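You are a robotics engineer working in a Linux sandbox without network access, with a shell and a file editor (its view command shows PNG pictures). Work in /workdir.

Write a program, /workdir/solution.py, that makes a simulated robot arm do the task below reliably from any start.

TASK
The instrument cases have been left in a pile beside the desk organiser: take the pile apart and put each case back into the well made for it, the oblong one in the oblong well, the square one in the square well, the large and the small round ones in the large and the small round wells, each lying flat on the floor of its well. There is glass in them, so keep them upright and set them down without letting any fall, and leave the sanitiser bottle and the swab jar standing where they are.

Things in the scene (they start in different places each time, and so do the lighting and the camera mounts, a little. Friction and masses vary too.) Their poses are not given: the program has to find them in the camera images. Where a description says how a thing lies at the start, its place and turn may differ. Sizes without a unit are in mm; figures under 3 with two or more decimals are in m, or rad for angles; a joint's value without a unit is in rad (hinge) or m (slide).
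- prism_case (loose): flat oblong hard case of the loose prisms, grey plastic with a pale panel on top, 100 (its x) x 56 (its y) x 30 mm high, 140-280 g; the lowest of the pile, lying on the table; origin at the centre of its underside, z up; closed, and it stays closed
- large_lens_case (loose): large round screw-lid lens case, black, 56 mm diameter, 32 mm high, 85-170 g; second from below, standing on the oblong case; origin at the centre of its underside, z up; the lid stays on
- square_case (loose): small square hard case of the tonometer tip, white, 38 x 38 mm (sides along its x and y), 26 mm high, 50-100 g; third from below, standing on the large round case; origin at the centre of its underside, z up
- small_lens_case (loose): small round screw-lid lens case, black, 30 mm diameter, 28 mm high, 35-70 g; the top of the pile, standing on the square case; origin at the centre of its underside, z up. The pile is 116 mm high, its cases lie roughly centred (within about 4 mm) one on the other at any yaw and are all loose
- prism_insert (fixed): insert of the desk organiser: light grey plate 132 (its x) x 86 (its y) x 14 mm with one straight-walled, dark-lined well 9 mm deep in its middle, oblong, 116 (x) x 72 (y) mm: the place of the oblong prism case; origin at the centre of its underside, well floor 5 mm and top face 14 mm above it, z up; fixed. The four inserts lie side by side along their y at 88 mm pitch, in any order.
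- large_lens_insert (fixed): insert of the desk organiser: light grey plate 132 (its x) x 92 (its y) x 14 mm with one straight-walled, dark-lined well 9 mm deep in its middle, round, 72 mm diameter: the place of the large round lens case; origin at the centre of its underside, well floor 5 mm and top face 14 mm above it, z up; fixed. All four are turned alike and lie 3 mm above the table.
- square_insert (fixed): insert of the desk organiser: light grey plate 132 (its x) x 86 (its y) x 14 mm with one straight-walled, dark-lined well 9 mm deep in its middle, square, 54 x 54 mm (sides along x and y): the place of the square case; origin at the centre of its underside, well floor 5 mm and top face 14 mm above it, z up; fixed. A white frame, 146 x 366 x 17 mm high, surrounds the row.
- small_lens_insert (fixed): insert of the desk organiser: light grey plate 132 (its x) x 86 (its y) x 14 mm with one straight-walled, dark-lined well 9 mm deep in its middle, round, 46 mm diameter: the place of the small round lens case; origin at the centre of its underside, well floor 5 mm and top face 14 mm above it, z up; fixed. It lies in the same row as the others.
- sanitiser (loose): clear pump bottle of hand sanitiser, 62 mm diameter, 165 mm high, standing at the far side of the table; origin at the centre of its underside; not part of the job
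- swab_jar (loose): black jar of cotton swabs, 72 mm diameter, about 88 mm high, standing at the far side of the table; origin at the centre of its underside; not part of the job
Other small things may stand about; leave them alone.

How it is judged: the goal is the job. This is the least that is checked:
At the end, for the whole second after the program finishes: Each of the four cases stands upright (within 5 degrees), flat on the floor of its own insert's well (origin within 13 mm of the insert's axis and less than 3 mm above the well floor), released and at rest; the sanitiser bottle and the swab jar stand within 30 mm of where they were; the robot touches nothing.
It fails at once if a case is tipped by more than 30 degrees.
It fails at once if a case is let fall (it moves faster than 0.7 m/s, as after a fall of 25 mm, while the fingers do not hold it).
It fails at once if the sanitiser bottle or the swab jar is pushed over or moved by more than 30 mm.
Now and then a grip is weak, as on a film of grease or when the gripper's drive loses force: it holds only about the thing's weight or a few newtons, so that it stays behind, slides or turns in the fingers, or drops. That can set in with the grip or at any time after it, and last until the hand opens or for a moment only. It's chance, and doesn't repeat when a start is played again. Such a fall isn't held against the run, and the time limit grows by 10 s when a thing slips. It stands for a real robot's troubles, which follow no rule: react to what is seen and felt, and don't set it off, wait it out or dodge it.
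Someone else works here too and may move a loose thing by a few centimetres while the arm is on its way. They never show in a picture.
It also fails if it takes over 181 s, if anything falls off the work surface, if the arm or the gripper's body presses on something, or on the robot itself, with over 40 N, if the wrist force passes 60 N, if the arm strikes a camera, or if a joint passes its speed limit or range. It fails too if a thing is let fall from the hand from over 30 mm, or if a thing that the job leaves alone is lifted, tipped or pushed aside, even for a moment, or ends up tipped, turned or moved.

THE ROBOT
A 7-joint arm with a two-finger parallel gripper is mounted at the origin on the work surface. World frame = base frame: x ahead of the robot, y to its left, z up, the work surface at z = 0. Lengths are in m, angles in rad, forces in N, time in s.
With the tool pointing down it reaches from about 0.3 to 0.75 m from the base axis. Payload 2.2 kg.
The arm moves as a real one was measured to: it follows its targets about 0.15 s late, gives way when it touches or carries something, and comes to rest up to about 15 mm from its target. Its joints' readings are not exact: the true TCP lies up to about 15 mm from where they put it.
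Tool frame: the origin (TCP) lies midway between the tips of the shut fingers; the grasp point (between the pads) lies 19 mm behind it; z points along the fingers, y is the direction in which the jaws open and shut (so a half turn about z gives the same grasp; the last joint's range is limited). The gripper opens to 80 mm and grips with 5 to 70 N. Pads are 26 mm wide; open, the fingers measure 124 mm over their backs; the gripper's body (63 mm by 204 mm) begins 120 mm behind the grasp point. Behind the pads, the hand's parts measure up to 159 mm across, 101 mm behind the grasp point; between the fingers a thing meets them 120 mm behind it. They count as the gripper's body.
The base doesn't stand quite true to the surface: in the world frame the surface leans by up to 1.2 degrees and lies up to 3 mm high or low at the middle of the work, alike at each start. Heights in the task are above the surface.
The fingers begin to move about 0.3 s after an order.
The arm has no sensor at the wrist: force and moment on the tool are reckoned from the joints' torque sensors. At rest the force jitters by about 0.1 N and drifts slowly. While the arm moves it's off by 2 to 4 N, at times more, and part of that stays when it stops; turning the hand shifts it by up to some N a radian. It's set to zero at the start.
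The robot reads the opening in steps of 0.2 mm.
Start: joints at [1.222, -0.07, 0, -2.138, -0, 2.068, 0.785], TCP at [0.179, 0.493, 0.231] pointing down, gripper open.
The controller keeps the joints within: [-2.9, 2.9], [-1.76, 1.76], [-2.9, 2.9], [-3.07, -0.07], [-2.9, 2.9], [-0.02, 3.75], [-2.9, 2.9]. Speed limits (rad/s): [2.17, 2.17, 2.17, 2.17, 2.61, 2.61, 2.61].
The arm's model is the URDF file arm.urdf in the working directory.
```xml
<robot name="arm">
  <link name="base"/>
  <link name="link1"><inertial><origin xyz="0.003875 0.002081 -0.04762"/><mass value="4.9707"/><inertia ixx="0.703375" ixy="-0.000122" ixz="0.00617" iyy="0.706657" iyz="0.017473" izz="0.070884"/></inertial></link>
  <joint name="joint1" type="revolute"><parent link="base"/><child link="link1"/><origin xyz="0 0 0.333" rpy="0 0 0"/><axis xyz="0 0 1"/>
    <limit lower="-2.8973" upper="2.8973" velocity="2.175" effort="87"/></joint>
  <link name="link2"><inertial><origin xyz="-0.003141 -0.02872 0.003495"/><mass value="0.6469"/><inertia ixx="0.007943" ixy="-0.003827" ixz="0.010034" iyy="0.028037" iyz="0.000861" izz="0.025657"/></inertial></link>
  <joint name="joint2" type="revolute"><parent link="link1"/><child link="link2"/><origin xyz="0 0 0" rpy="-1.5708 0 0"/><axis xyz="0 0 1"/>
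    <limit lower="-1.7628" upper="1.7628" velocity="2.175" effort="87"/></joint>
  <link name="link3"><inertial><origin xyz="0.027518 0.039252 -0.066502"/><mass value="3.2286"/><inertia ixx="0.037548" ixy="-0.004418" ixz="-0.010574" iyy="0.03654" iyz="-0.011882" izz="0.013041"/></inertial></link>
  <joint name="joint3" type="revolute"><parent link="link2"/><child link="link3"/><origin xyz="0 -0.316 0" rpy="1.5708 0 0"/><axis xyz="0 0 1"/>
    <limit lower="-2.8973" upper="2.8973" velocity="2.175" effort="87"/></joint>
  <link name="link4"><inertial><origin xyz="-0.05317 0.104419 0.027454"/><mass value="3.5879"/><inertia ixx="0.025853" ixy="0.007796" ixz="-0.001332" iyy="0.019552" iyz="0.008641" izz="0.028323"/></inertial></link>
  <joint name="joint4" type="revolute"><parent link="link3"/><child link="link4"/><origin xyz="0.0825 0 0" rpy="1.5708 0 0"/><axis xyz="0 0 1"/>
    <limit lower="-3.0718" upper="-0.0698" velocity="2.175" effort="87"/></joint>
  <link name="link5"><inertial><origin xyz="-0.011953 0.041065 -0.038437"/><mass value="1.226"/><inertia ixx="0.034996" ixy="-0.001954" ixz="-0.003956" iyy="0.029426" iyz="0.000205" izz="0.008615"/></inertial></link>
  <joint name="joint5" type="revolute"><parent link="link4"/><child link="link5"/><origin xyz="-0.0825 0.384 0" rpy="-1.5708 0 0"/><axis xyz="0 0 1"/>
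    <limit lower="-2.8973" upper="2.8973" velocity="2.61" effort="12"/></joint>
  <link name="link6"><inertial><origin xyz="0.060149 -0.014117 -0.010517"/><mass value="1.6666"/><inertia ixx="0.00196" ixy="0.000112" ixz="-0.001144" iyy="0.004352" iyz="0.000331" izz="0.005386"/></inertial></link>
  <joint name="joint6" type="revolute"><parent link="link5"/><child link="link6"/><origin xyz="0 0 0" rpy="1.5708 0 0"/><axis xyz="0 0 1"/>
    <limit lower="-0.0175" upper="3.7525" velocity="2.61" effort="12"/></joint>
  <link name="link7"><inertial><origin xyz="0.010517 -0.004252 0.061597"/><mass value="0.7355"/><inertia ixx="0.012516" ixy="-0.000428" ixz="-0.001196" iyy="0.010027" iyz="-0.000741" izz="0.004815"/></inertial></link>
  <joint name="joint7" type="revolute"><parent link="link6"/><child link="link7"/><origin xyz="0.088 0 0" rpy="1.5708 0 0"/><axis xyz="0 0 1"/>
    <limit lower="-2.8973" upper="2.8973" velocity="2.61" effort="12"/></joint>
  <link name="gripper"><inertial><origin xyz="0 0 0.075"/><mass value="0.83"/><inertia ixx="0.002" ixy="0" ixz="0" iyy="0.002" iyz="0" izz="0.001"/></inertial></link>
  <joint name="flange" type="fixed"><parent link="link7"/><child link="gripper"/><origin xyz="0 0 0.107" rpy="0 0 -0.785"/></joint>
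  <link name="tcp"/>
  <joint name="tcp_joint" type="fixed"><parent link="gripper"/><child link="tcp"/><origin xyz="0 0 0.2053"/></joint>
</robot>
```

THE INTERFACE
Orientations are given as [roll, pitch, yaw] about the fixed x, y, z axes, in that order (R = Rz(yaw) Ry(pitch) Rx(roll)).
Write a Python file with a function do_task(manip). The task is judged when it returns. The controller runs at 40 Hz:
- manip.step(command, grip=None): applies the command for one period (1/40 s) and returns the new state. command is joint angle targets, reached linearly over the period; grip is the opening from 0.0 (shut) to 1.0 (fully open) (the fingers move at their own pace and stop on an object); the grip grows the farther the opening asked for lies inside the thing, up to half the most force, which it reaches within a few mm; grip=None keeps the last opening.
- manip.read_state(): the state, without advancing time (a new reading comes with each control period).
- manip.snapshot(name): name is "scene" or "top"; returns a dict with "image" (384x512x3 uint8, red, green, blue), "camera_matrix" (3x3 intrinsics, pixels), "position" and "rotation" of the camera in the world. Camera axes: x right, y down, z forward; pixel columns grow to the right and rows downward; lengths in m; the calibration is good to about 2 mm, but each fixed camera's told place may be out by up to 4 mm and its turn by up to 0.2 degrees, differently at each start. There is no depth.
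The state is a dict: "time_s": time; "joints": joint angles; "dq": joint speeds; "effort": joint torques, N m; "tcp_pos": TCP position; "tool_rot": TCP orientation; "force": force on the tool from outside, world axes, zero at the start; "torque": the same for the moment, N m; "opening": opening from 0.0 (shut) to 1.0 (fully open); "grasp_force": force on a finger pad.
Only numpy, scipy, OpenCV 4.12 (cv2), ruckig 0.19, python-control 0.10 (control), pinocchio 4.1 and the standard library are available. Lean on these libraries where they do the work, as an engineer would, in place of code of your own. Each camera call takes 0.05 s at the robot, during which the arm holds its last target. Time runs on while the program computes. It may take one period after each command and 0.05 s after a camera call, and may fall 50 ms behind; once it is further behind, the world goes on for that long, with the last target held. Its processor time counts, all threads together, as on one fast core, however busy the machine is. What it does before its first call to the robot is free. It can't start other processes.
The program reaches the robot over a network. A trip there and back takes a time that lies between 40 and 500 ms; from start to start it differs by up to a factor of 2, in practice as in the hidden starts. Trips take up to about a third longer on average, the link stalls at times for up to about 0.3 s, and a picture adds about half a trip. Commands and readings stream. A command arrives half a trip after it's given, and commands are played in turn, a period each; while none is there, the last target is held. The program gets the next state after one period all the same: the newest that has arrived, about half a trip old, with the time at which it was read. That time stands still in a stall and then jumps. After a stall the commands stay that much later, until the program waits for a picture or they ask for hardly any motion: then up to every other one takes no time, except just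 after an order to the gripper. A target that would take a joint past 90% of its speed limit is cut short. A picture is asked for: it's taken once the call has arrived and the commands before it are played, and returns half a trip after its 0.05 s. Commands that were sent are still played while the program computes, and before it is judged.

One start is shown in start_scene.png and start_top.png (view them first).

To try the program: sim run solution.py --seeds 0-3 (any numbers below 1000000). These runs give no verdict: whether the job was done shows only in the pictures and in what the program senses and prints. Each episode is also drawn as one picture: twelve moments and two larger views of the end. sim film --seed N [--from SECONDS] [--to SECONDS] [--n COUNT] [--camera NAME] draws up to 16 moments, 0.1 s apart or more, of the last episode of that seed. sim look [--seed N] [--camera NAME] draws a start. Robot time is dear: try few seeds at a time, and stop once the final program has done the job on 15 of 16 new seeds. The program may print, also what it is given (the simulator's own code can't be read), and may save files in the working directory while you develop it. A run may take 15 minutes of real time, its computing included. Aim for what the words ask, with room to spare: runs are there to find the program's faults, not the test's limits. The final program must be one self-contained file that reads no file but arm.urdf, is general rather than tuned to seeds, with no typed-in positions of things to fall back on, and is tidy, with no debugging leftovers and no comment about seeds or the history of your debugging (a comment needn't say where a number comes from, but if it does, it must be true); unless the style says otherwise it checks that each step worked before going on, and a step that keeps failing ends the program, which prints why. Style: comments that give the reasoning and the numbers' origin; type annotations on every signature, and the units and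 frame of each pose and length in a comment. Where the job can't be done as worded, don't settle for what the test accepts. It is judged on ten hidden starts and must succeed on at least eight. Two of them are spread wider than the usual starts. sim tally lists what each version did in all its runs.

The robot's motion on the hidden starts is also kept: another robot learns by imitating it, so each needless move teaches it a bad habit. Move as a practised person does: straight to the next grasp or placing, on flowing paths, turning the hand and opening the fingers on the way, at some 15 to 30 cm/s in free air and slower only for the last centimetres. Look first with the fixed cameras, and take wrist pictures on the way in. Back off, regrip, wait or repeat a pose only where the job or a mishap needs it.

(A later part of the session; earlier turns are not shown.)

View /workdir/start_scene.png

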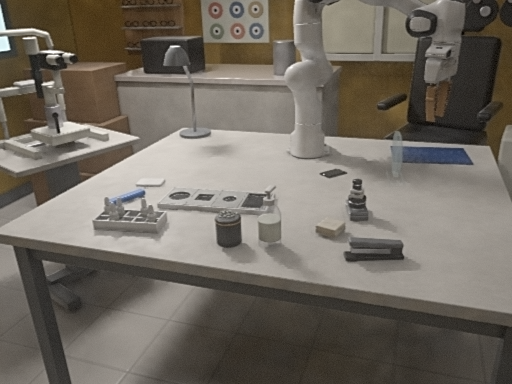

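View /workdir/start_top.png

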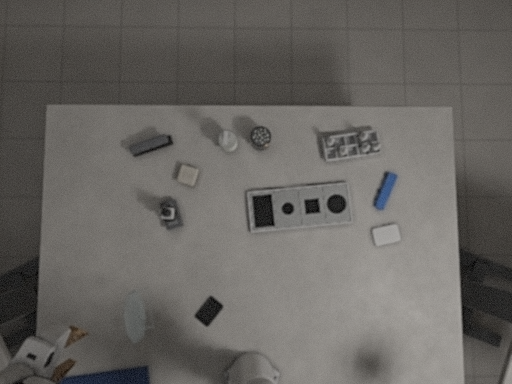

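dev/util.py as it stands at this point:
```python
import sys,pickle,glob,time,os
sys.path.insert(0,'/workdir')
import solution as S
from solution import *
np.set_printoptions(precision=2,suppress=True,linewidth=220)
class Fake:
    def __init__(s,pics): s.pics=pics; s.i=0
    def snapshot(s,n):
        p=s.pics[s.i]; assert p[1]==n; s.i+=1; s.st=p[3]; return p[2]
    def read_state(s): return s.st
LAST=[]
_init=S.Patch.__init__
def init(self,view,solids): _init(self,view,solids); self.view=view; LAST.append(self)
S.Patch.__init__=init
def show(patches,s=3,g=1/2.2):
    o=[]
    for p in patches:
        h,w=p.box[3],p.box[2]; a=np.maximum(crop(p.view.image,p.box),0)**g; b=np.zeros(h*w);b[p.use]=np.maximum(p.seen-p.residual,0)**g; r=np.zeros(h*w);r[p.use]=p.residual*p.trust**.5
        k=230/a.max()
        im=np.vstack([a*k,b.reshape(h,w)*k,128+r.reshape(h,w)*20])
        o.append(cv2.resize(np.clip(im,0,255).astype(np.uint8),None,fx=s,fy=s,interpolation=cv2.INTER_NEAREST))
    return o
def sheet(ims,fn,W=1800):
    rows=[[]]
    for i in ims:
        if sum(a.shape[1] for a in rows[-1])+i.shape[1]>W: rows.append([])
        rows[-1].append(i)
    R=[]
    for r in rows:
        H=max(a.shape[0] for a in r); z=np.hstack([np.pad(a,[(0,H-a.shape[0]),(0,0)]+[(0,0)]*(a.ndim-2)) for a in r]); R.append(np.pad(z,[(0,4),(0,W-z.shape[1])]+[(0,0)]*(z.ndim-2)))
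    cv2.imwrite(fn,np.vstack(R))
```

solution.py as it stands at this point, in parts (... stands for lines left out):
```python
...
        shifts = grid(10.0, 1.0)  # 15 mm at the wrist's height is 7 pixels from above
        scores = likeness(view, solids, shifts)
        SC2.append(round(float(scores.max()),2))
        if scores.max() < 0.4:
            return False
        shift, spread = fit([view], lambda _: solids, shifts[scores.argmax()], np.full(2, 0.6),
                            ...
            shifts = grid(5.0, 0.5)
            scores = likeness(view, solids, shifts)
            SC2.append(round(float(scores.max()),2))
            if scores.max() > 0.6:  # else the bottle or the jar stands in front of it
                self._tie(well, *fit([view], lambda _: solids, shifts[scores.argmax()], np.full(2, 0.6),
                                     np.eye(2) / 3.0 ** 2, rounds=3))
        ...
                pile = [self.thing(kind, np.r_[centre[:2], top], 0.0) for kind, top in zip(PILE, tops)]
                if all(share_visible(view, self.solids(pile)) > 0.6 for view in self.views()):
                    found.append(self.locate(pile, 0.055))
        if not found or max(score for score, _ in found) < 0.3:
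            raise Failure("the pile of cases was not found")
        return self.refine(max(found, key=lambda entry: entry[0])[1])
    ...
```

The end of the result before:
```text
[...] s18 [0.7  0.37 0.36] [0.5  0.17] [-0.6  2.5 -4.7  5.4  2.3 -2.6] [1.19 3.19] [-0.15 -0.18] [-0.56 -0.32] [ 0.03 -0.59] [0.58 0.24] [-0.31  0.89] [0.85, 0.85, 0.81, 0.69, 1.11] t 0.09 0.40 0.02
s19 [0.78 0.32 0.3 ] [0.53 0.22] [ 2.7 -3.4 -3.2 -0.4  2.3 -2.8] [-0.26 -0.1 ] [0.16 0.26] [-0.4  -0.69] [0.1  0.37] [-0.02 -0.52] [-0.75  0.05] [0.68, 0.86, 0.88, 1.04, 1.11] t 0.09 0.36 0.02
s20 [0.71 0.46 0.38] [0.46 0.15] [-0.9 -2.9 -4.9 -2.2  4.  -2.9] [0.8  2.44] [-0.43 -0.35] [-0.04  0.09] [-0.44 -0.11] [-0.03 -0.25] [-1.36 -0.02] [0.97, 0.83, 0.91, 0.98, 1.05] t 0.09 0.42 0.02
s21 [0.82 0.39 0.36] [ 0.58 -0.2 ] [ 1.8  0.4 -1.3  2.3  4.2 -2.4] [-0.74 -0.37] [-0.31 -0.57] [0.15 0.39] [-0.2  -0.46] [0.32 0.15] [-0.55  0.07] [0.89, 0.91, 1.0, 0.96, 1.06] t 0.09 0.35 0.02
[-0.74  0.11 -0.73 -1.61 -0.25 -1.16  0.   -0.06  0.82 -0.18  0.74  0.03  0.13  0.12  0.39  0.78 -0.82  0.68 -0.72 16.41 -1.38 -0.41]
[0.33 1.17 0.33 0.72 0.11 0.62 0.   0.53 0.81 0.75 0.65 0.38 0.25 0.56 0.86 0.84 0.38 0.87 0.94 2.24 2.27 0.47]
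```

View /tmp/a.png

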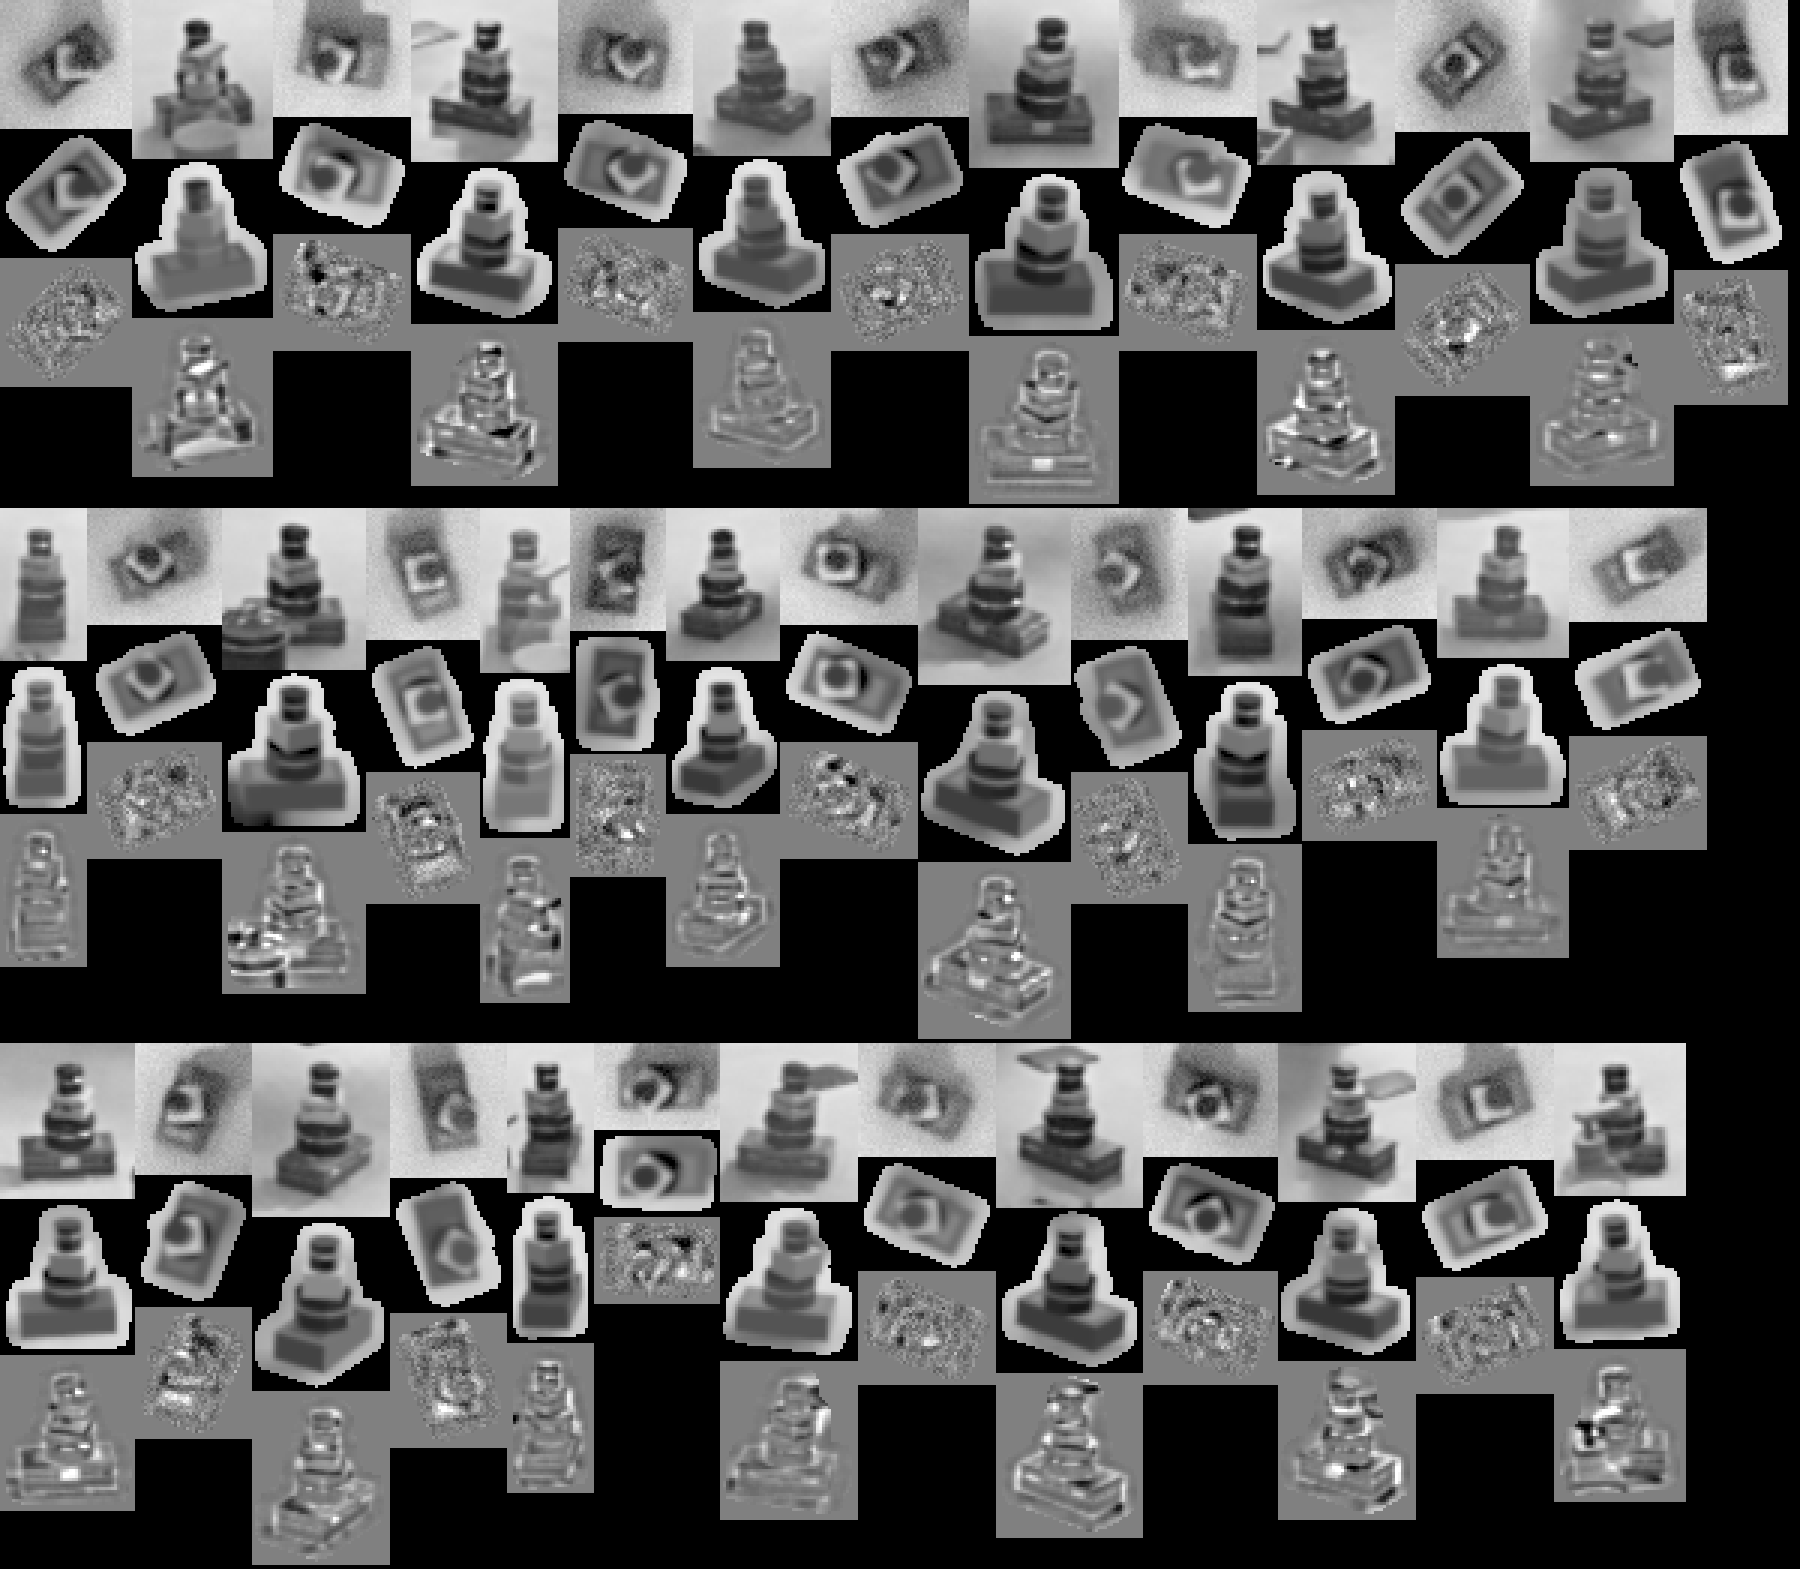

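```bash
cd /workdir; python - <<'E'
import re
s=open('solution.py').read()
s=re.sub(r" *SC2.append.*\n","",s).replace("\nSC2=[]\n","")
s=s.replace("if scores.max() < 0.4:","if scores.max() < 0.6:").replace("if scores.max() > 0.6:","if scores.max() > 0.8:").replace("found) < 0.3:","found) < 0.5:")
s+='''

# ---------------------------------------------------------------------------------- moving

PERIOD = 1 / 40  # s

# The arm behaves as springs and dampers, in the joints and at the flange, that pull against
# dry friction and a steady bias. These figures were checked against a recording of free moves.
JOINT_SPRING = np.diag([40.0, 30.0, 50.0, 25.0, 35.0, 25.0, 10.0])  # N m / rad
JOINT_DAMPER = np.diag([4.0, 6.0, 5.0, 5.0, 3.0, 2.0, 1.0])  # N m s / rad
FLANGE_SPRING = np.repeat([750.0, 15.0], 3)  # N / m, N m / rad
FLANGE_DAMPER = np.repeat([37.0, 2.0], 3)  # N s / m, N m s / rad
FRICTION = np.array([0.92, 0.92, 0.74, 0.745, 0.95, 0.88, 0.37])  # N m
BIAS = np.array([-0.23, -0.73, -0.09, 0.75, 0.11, 0.085, -0.074])  # N m
SHOULDER_FRICTION, SHOULDER_BIAS = 0.019, 0.014  # joint 2 adds these shares of its gravity torque

FAST, SLOW = 0.28, 0.035  # in free air and when setting down, m/s
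TURN_ARM = 0.2  # a turn of the hand is paced as a move of this many m per rad

Watch = Callable[[State], Optional[str]]  # names what is wrong in a state, if anything


def stroke(distance: float, speed: float, duration: float = 0.0) -> Array:
    """Share done after each period of a jerk-limited move of `distance` m lasting >= `duration` s."""
    task, trajectory = ruckig.InputParameter(1), ruckig.Trajectory(1)
    distance = max(abs(distance), 1e-4)
    task.target_position, task.max_velocity = [distance], [speed]
    task.max_acceleration, task.max_jerk = [0.8], [5.0]  # gentle enough for glass; m/s^2, m/s^3
    task.minimum_duration = max(duration, 0.3)
    ruckig.Ruckig(1).calculate(task, trajectory)
    times = np.minimum(np.arange(1, trajectory.duration / PERIOD + 1) * PERIOD, trajectory.duration)
    return np.array([trajectory.at_time(time)[0][0] for time in times]) / distance


def overlay(path: Array, delay: int, shares: Array, change: Array) -> Array:
    """A path of poses with a stroke by `change` added to it, begun `delay` periods in."""
    length = max(len(path), delay + len(shares))
    shares = np.pad(np.r_[np.zeros(delay), shares], (0, length - delay - len(shares)), "edge")
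    return np.pad(path, ((0, length - len(path)), (0, 0)), "edge") + np.outer(shares, change)


def raised(height: float) -> Array:
    """The change of pose that lifts the hand by `height` m."""
    return np.array([0.0, 0.0, height, 0.0, 0.0, 0.0])


def arc(start: Array, goal: Array, floor: float, hills: Sequence[Array]) -> Array:
    """Poses, one per period, of a flowing move up, across and down.

    The TCP stays above `floor` m and above `hills` ([x, y, z] m, each 125 mm in radius: half
    the oblong case's diagonal and half the open hand), except in steep funnels over its ends.
    Each stroke begins as early as that allows, so the corners come out round.
    """
    def lowest(places: Array) -> Array:
        heights = np.full(len(places), floor)
        for hill in hills:
            near = np.linalg.norm(places[:, :2] - hill[:2], axis=1) < 0.125
            heights[near] = np.maximum(heights[near], hill[2])
        for end, steepness in ((start, 10.0), (goal, 4.0)):
            away = np.linalg.norm(places[:, :2] - end[:2], axis=1)
            heights = np.where(away < 0.02, np.minimum(heights, end[2] + steepness * away), heights)
        return heights

    def earliest(path: Array, first: int, shares: Callable[[int], Array], change: Array) -> Array:
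        for delay in range(first, len(path), 2):
            trial = overlay(path, delay, shares(delay), change)
            if np.all(trial[:, 2] > lowest(trial) - 0.0005):
                return trial
        return overlay(path, len(path), shares(len(path)), change)

    spare = 0.008  # height in which the corners are rounded, m
    top = max(start[2], goal[2], lowest(np.linspace(start, goal, 50)).max() + spare)
    level = min(top, max(goal[2], floor + spare))
    path = overlay(start[None], 0, stroke(top - start[2], FAST), raised(top - start[2]))
    risen = len(path)
    sideways = (goal - start) * [1, 1, 0, 1, 1, 1]
    across = stroke(max(np.linalg.norm(sideways[:2]), abs(sideways[5]) * TURN_ARM), FAST)
    path = earliest(path, 0, lambda _: across, sideways)
    length = len(path)
    if top > level:  # glide down on the way, so that a case is carried no higher than need be
        path = earliest(path, risen, lambda delay: stroke(top - level, FAST, 0.8 * (length - delay) * PERIOD),
                        raised(level - top))
    if level > goal[2]:
        down = stroke(level - goal[2], FAST / 2)
        path = earliest(path, max(length - len(down) - 6, 0), lambda _: down, raised(goal[2] - level))
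    return path


class Arm:
    """Plays joint paths, with commands that lead them by just what the arm would fall behind."""

    def __init__(self, manip: Any, trip: float) -> None:
        self.manip, self.trip = manip, trip  # a trip over the network and back takes `trip` s
        self.state: State = manip.read_state()
        self.plan = np.array(self.state["joints"])  # where the joints are meant to be, rad
        self.drag = np.clip(-BIAS / FRICTION, -1, 1)  # share of each joint's friction being overcome
        self.opening = MAX_OPENING  # asked of the gripper, m
        self.load, self._borne = 0.0, 0.0  # mass in the hand, and the part allowed for so far, kg

    @property
    def joints(self) -> Array:
        """The latest joint readings, rad."""
        return np.array(self.state["joints"])

    @property
    def gap(self) -> float:
        """The latest reading of the distance between the pads, m."""
        return self.state["opening"] * MAX_OPENING

    def _send(self, joints: Array, speed: Array, acceleration: Array) -> None:
        """Command one period that should end at these joint angles, speeds and accelerations."""
        # Friction turns round within 0.5 mrad of a reversal; it is let take five periods.
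        self.drag = np.clip(self.drag + np.clip(speed * PERIOD / 0.0005, -0.4, 0.4), -1, 1)
        self._borne += 0.2 * (self.load - self._borne)
        gravity = pin.computeGeneralizedGravity(MODEL, DATA, joints).copy()
        torque = pin.rnea(MODEL, DATA, joints, speed, acceleration) - gravity + BIAS + FRICTION * self.drag
        torque[1] += SHOULDER_BIAS * gravity[1] + SHOULDER_FRICTION * abs(gravity[1]) * self.drag[1]
        jacobian = link_jacobian(joints, "gripper")
        torque += JOINT_DAMPER @ speed + jacobian.T @ (FLANGE_DAMPER * (jacobian @ speed))
        torque += jacobian[2] * self._borne * 9.81
        lead = np.linalg.solve(JOINT_SPRING + (jacobian.T * FLANGE_SPRING) @ jacobian, torque)
        self.plan = joints
        self.state = self.manip.step(joints + lead, float(np.clip(self.opening / MAX_OPENING, 0, 1)))

    def play(self, path: Array, watch: Optional[Watch] = None,
             opening: Optional[tuple[int, float]] = None) -> None:
        """Follow joint readings (n x 7, rad), ordering an `opening` (period, m) on the way.

        If `watch` names a trouble, the arm brakes along its path and a Mishap is raised.
        """
        if np.any(path < MODEL.lowerPositionLimit + 0.05) or np.any(path > MODEL.upperPositionLimit - 0.05):
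            raise Failure("the next move is out of the arm's reach")
        speeds = np.gradient(np.vstack([self.plan, path, path[-1]]), PERIOD, axis=0)
        accelerations = np.gradient(speeds, PERIOD, axis=0)
        for index, joints in enumerate(path):
            if opening and index >= opening[0]:
                self.opening = opening[1]
            self._send(joints, speeds[index + 1], accelerations[index + 1])
            trouble = watch(self.state) if watch else None
            if trouble:
                steps = index + np.cumsum(np.linspace(1.0, 0.0, 13)[1:])
                self.play(np.array([np.interp(steps, np.arange(len(path)), column) for column in path.T]).T)
                raise Mishap(trouble)

    def hold(self, done: Callable[[], bool], limit: float) -> bool:
        """Stay put until `done`; False if that takes over `limit` s."""
        deadline = self.state["time_s"] + limit
        while not done():
            if self.state["time_s"] > deadline:
                return False
            self._send(self.plan, np.zeros(7), np.zeros(7))
        return True

    def settle(self) -> None:
        """Wait until the readings, which come late, show the arm at the end of its last move."""
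        due = self.state["time_s"] + self.trip
        self.hold(lambda: self.state["time_s"] >= due and np.abs(self.state["dq"]).max() < 0.012, self.trip + 1.0)


# --------------------------------------------------------------------------------- the job

HANG = 0.011  # a held case reaches this far below the fingertips, so they stay out of a 9 mm well, m
HOVER = 0.020  # of the fingertips over a case when the last look is taken, m
CARRY_Z = 0.050  # nothing passes lower: a case in its well stands 40 mm high, m
SQUEEZE = 0.008  # the opening asked for lies this far inside a case, enough for the full grip, m
PRESS = 0.005  # a case is aimed this far below the well's floor, which presses with about 5 N, m


class Job:
    """Moves the cases one by one, from the top of the pile down."""

    def __init__(self, manip: Any) -> None:
        began = manip.read_state()["time_s"]
        self.eyes = Eyes(manip)
        # A picture takes a trip and a half and 0.05 s, and two were taken.
        self.arm = Arm(manip, ((manip.read_state()["time_s"] - began) / 2 - 0.05) / 1.5)
        self.wells = self.eyes.find_wells()
        self.pile = self.eyes.find_pile(list(self.wells.values()))
        self.eyes.sight_fingers()

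    def pose(self) -> Array:
        """The pose that the hand was last sent to."""
        return self.eyes.geometry.pose(self.arm.plan)

    def play(self, poses: Array, watch: Optional[Watch] = None,
             opening: Optional[tuple[int, float]] = None) -> None:
        """Move the hand through poses, one per period."""
        self.arm.play(self.eyes.geometry.joints(poses, self.arm.plan), watch, opening)

    def hills(self, hang: float) -> list[Array]:
        """Heights for the TCP to pass over the pile with `hang` m of case below it."""
        return [self.eyes.geometry.centre(case) + [0.0, 0.0, hang + 0.010] for case in self.pile[-1:]]

    def guard(self, width: Optional[float] = None) -> Watch:
        """A watch for knocks and, if a case `width` m wide is held, for its loss."""
        before = np.array(self.arm.state["force"])

        def watch(state: State) -> Optional[str]:
            if width is not None and state["opening"] * MAX_OPENING < width - SQUEEZE / 2:
                return "the case has slipped out of the fingers"
            # The force reading wanders by some 10 N in the course of a move.
            return "the hand ran into something" if np.linalg.norm(state["force"] - before) > 22.0 else None

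        return watch

    def hand_yaws(self, case: Thing) -> tuple[float, float]:
        """The hand's yaws (rad) at a case and at its well: little turning, within joint 7's range."""
        well, period = self.wells[case.kind], case.kind.period
        if not period:  # jaws along the row: broadside to the scene camera and to the far side
            return (wrap(well.yaw, np.pi),) * 2
        bearings = np.array([np.arctan2(*self.eyes.geometry.centre(t)[1::-1]) for t in (case, well)])
        turns = np.arange(-2, 3) * period
        pairs = [np.array([take, leave]) for take in wrap(case.yaw, period) + turns
                 for leave in wrap(well.yaw, period) + turns]
        pairs = [pair for pair in pairs if np.abs(bearings - pair + np.pi / 4).max() < 2.7]
        now = self.pose()[5]
        return tuple(min(pairs, key=lambda pair: abs(pair[1] - pair[0]) + 0.3 * abs(pair[0] - now) + np.abs(pair).sum()))

    def grasp_pose(self, case: Thing, yaw: float) -> Array:
        """The pose in which a case is taken with the hand at `yaw` rad."""
        return np.r_[self.eyes.geometry.centre(case) - [0.0, 0.0, case.kind.height - HANG], 0.0, 0.0, yaw]

    def pick(self, case: Thing, yaw: float) -> float:
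        """Go to a case and grip it; returns the width felt, m."""
        kind = case.kind
        hover = self.grasp_pose(case, yaw) + raised(kind.height - HANG + HOVER)
        path = arc(self.pose(), hover, CARRY_Z, self.hills(0.0))
        # Open once clear of the last case's neighbours, to 15 mm a side where the hand allows.
        self.play(path, self.guard(), (int(np.argmax(path[:, 2] > 0.035)), kind.width + 0.030))
        self.eyes.look()
        print("A", self.eyes.sight_fingers(), self.eyes.sight_wrist())
        moves = grid(0.06, 0.003)
        scores = search(self.eyes.views()[-1:], self.eyes.solids(self.pile), moves)
        print("  moved?", scores[0], scores.max(), moves[scores.argmax()])
        start, goal = self.pose(), self.grasp_pose(case, yaw)
        change = goal - start
        path = overlay(start[None], 0, stroke(np.linalg.norm(change[:2]), FAST), change - raised(change[2]))
        path = overlay(path, 0, stroke(change[2], 0.08), raised(change[2]))
        # The fingers start 0.3 s after the order, so it is given 0.2 s before the hand is there.
        self.play(path, self.guard(), (len(path) - 8, kind.width - SQUEEZE))
        gripped = self.arm.hold(lambda: self.arm.state["grasp_force"] > 20.0, self.arm.trip + 1.2)
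        print("  grip", gripped, self.arm.gap, self.arm.state["grasp_force"], (self.eyes.geometry.pose(self.arm.joints) - goal) * 1000)
        if not gripped or abs(self.arm.gap - kind.width) > 0.005:
            raise Mishap("the grasp did not take")
        return self.arm.gap

    def place(self, case: Thing, yaw: float, width: float) -> None:
        """Carry the held case to its well, set it down and let go."""
        geometry, well = self.eyes.geometry, self.wells[case.kind]
        tool = geometry.link(self.arm.joints)
        held = tool.actInv(geometry.centre(case) - [0.0, 0.0, case.kind.height]) * [1, 0, 1]
        goal = np.r_[geometry.centre(well)[:2] - held[0] * turn(yaw)[:2, 0], FLOOR_Z + held[2], 0.0, 0.0, yaw]
        self.arm.load = case.kind.mass
        above = PLATE_Z - FLOOR_Z + 0.008
        path = arc(self.pose(), goal + raised(above), CARRY_Z + HANG, self.hills(HANG))
        path = overlay(path, len(path) - 7, stroke(above + PRESS, SLOW), raised(-above - PRESS))
        self.play(path, self.guard(width))
        self.arm.settle()
        error = geometry.pose(self.arm.joints) - goal
        print("  down", error * 1000, held * 1000, self.arm.gap)
        self.arm.load, self.arm.opening = 0.0, width + 0.012
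        self.play(overlay(self.pose()[None], 0, stroke(0.005, FAST), raised(error[2] + PRESS)))
        self.eyes.look()
        print("B", self.eyes.sight_fingers(), self.eyes.sight_wrist(), (self.eyes.geometry.pose(self.arm.joints)[:2] - self.eyes.geometry.centre(well)[:2]) * 1000)
        if self.pile:
            score, moved = self.eyes.locate(self.pile, 0.06)
            old = self.pile
            self.pile = self.eyes.refine(moved)
            print("  pile", score, (self.eyes.geometry.centre(self.pile[-1]) - self.eyes.geometry.centre(old[-1])) * 1000, self.pile[-1].yaw - old[-1].yaw)
        self.arm.hold(lambda: self.arm.gap > width + 0.010, self.arm.trip + 1.0)

    def run(self) -> None:
        """Do the job."""
        while self.pile:
            case = self.pile[-1]
            take, leave = self.hand_yaws(case)
            width = self.pick(case, take)
            self.pile.pop()
            self.place(case, leave, width)
        goal = self.pose()
        goal[:3] = [0.3, goal[1], 0.15]
        self.play(arc(self.pose(), goal, CARRY_Z, []))
        self.eyes.look()


def do_task(manip: Any) -> None:
    """Put the four cases into their wells, or stop and say why not."""
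    try:
        Job(manip).run()
    except (Failure, Mishap) as reason:
        print(f"Stopped: {reason}.")
'''
open('solution.py','w').write(s)
E
cat > dev/wrap.py <<'E'

import pickle as _pk, time as _tm, traceback as _tb
np.set_printoptions(precision=2,suppress=True,linewidth=200)
_task=do_task
class _Rec:
    def __init__(s,m): s.m=m; s.log=[]; s.pics=[]; s.plan=None
    def step(s,c,g=None):
        r=s.m.step(c,g); s.log.append((np.array(c),_ARM[-1].plan.copy(),g,r)); return r
    def read_state(s): return s.m.read_state()
    def snapshot(s,n):
        r=s.m.snapshot(n); s.pics.append((len(s.log),n,r,s.m.read_state(),0)); return r
_ARM=[];_i=Arm.__init__
def _init(self,*a): _i(self,*a); _ARM.append(self)
Arm.__init__=_init
def do_task(manip):
    r=_Rec(manip)
    try: _task(r)
    except Exception: print(_tb.format_exc())
    for _ in range(1):
        r.snapshot('top'); r.snapshot('scene')
    n=_tm.time_ns(); print('REC',n); _pk.dump((r.log,r.pics),open(f'data/r_{n}.pkl','wb'))
E
cat > dev/go.sh <<'E'
#!/bin/bash
cd /workdir; cat ${2:-solution.py} dev/wrap.py > dev/rec.py; sim run dev/rec.py --seeds $1 > /tmp/o.txt; grep -v -e REC -e 'printed:' /tmp/o.txt
python - <<'P'
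import re,os
for s,n in re.findall(r'seed (\d+): (?:(?!\nseed ).)*?REC (\d+)',open('/tmp/o.txt').read(),re.S): os.rename(f'data/r_{n}.pkl',f'data/run{int(s):03d}.pkl')
P
E
chmod +x dev/go.sh; dev/go.sh 0-1
```

```text
seed 0: ran (41.97 s, 0.87 s of it while the program computed)
  peaks (forces smoothed over 0.04 s; joint_speed as a share of its limit): {'wrist_N': 9.89, 'joint_speed': 0.47}
    A True True
      moved? 0.9109368 0.9109368 [0. 0.]
      grip True 0.026742857142857145 34.992578476667404 [-0.16 -0.8  -0.05 -2.26 -0.71  0.53]
      down [-0.62 -0.71  0.54 -0.34  0.97 -1.15] [-0.01 -0.   10.95] 0.026742857142857145
    B True True [ 1.41 -1.08]
      pile 0.8917034864425659 [ 1.31 -0.53  0.  ] -0.05103879503566122
    A True True
      moved? 0.93524927 0.93524927 [0. 0.]
      grip True 0.03565714285714286 34.98481035232544 [ 0.2   0.27  0.2   0.17 -1.05  0.07]
      down [-0.58 -0.19  0.28  0.82  1.12 -2.33] [-0.13  0.   11.2 ] 0.03565714285714286
    B True True [-0.32 -0.16]
      pile 0.9366071820259094 [0.11 1.19 0.  ] 0.1060159794554048
    A True True
      moved? 0.94216824 0.94216824 [0. 0.]
      grip True 0.05290434782608695 34.9964565038681 [ 0.55  0.03  0.29 -0.21 -2.99 -0.13]
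      down [-0.11  0.09 -0.16  1.21 -1.   -0.65] [-0.56  0.   11.29] 0.05290434782608695
    B True True [0.54 0.02]
      pile 0.951872706413269 [-2.25 -0.8   0.  ] -0.005397069919768807
    A True True
      moved? 0.9047208 0.9109441 [0.01 0.  ]
      grip True 0.05348571428571429 34.98807454481721 [ 0.29  0.68 -0.35  1.13 -3.    1.6 ]
      down [-0.28  0.12  3.24  1.21  0.28 -2.17] [-0.27  0.   10.65] 0.05290434782608695
    B True True [0.08 0.19]
seed 1: ran (2.23 s)
  peaks (forces smoothed over 0.04 s; joint_speed as a share of its limit): {'wrist_N': 0.06, 'joint_speed': 0.0}
    Stopped: the organiser's row of four wells was not found.
seed 0 drawn, picture: /workdir/pics/film_25_0.png
2 run
```

View /workdir/pics/film_25_0.png

```bash
cd /workdir; cat > dev/t3.py <<'E'
from util import *
e=Eyes(Fake(pickle.load(open('data/run001.pkl','rb'))[1]))
for d in (.2,.3,.45): print([(c[:2].round(3).tolist(),round(a*1e4)) for c,a in e._dark_spots(d)])
log,pics=pickle.load(open('data/run000.pkl','rb'))
ims=[cv2.resize(e.colour['top'][150:250,180:360,::-1].astype(np.uint8),None,fx=4,fy=4)]
for p in pics[2:]:
    im=p[2]['image'][...,::-1]; ims.append(cv2.resize(im[140:290,150:400] if p[1]=='top' else im[110:250,160:370],None,fx=1.9,fy=1.9,interpolation=cv2.INTER_CUBIC))
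sheet(ims,'/tmp/a.png')
E
python dev/t3.py
```

View /tmp/a.png

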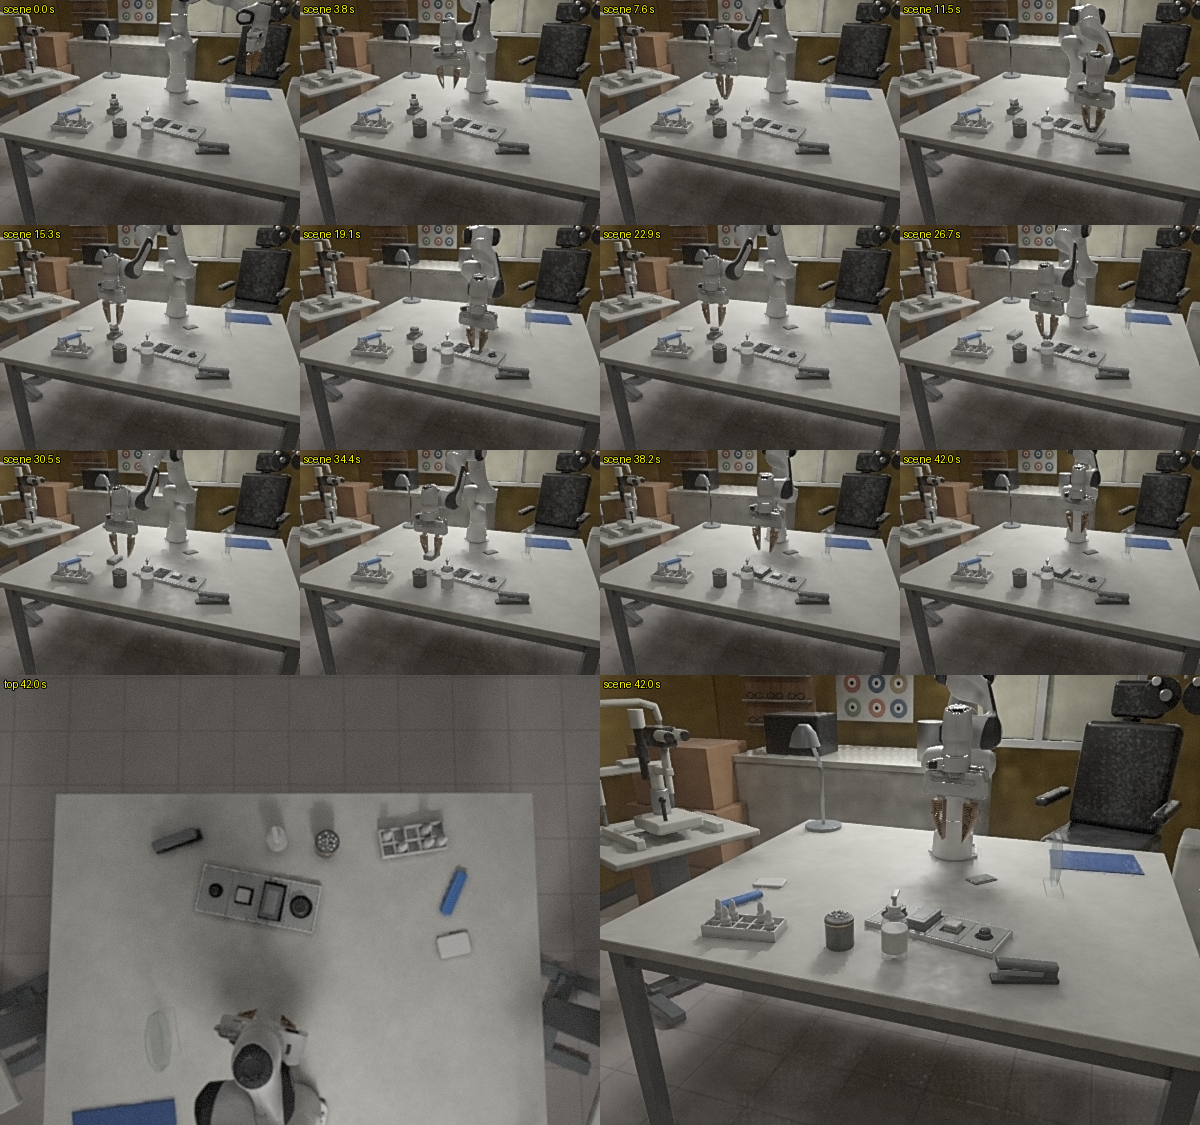

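```text
[([0.783, -0.134], 5), ([0.63, -0.228], 32), ([0.619, 0.139], 19), ([0.585, 0.03], 72), ([0.614, -0.142], 20), ([0.599, -0.057], 11), ([0.368, -0.764], 5), ([0.213, 0.153], 51), ([0.128, 0.812], 38), ([0.129, 0.623], 21), ([0.041, 0.722], 112), ([0.003, 0.383], 10)]
[([0.789, -0.126], 18), ([0.768, -0.279], 5), ([0.626, -0.484], 7), ([0.63, -0.229], 35), ([0.599, 0.071], 129), ([0.614, -0.142], 24), ([0.598, -0.056], 12), ([0.364, -0.766], 31), ([0.213, 0.154], 57), ([0.218, -0.82], 13), ([0.172, -0.75], 34), ([0.137, 0.81], 62), ([0.059, 0.714], 221), ([-0.001, 0.458], 71)]
[([0.821, 0.032], 33), ([0.796, -0.122], 59), ([0.631, -0.475], 54), ([0.63, -0.228], 39), ([0.601, 0.08], 176), ([0.614, -0.143], 28), ([0.599, -0.057], 15), ([0.213, 0.154], 64)]
```

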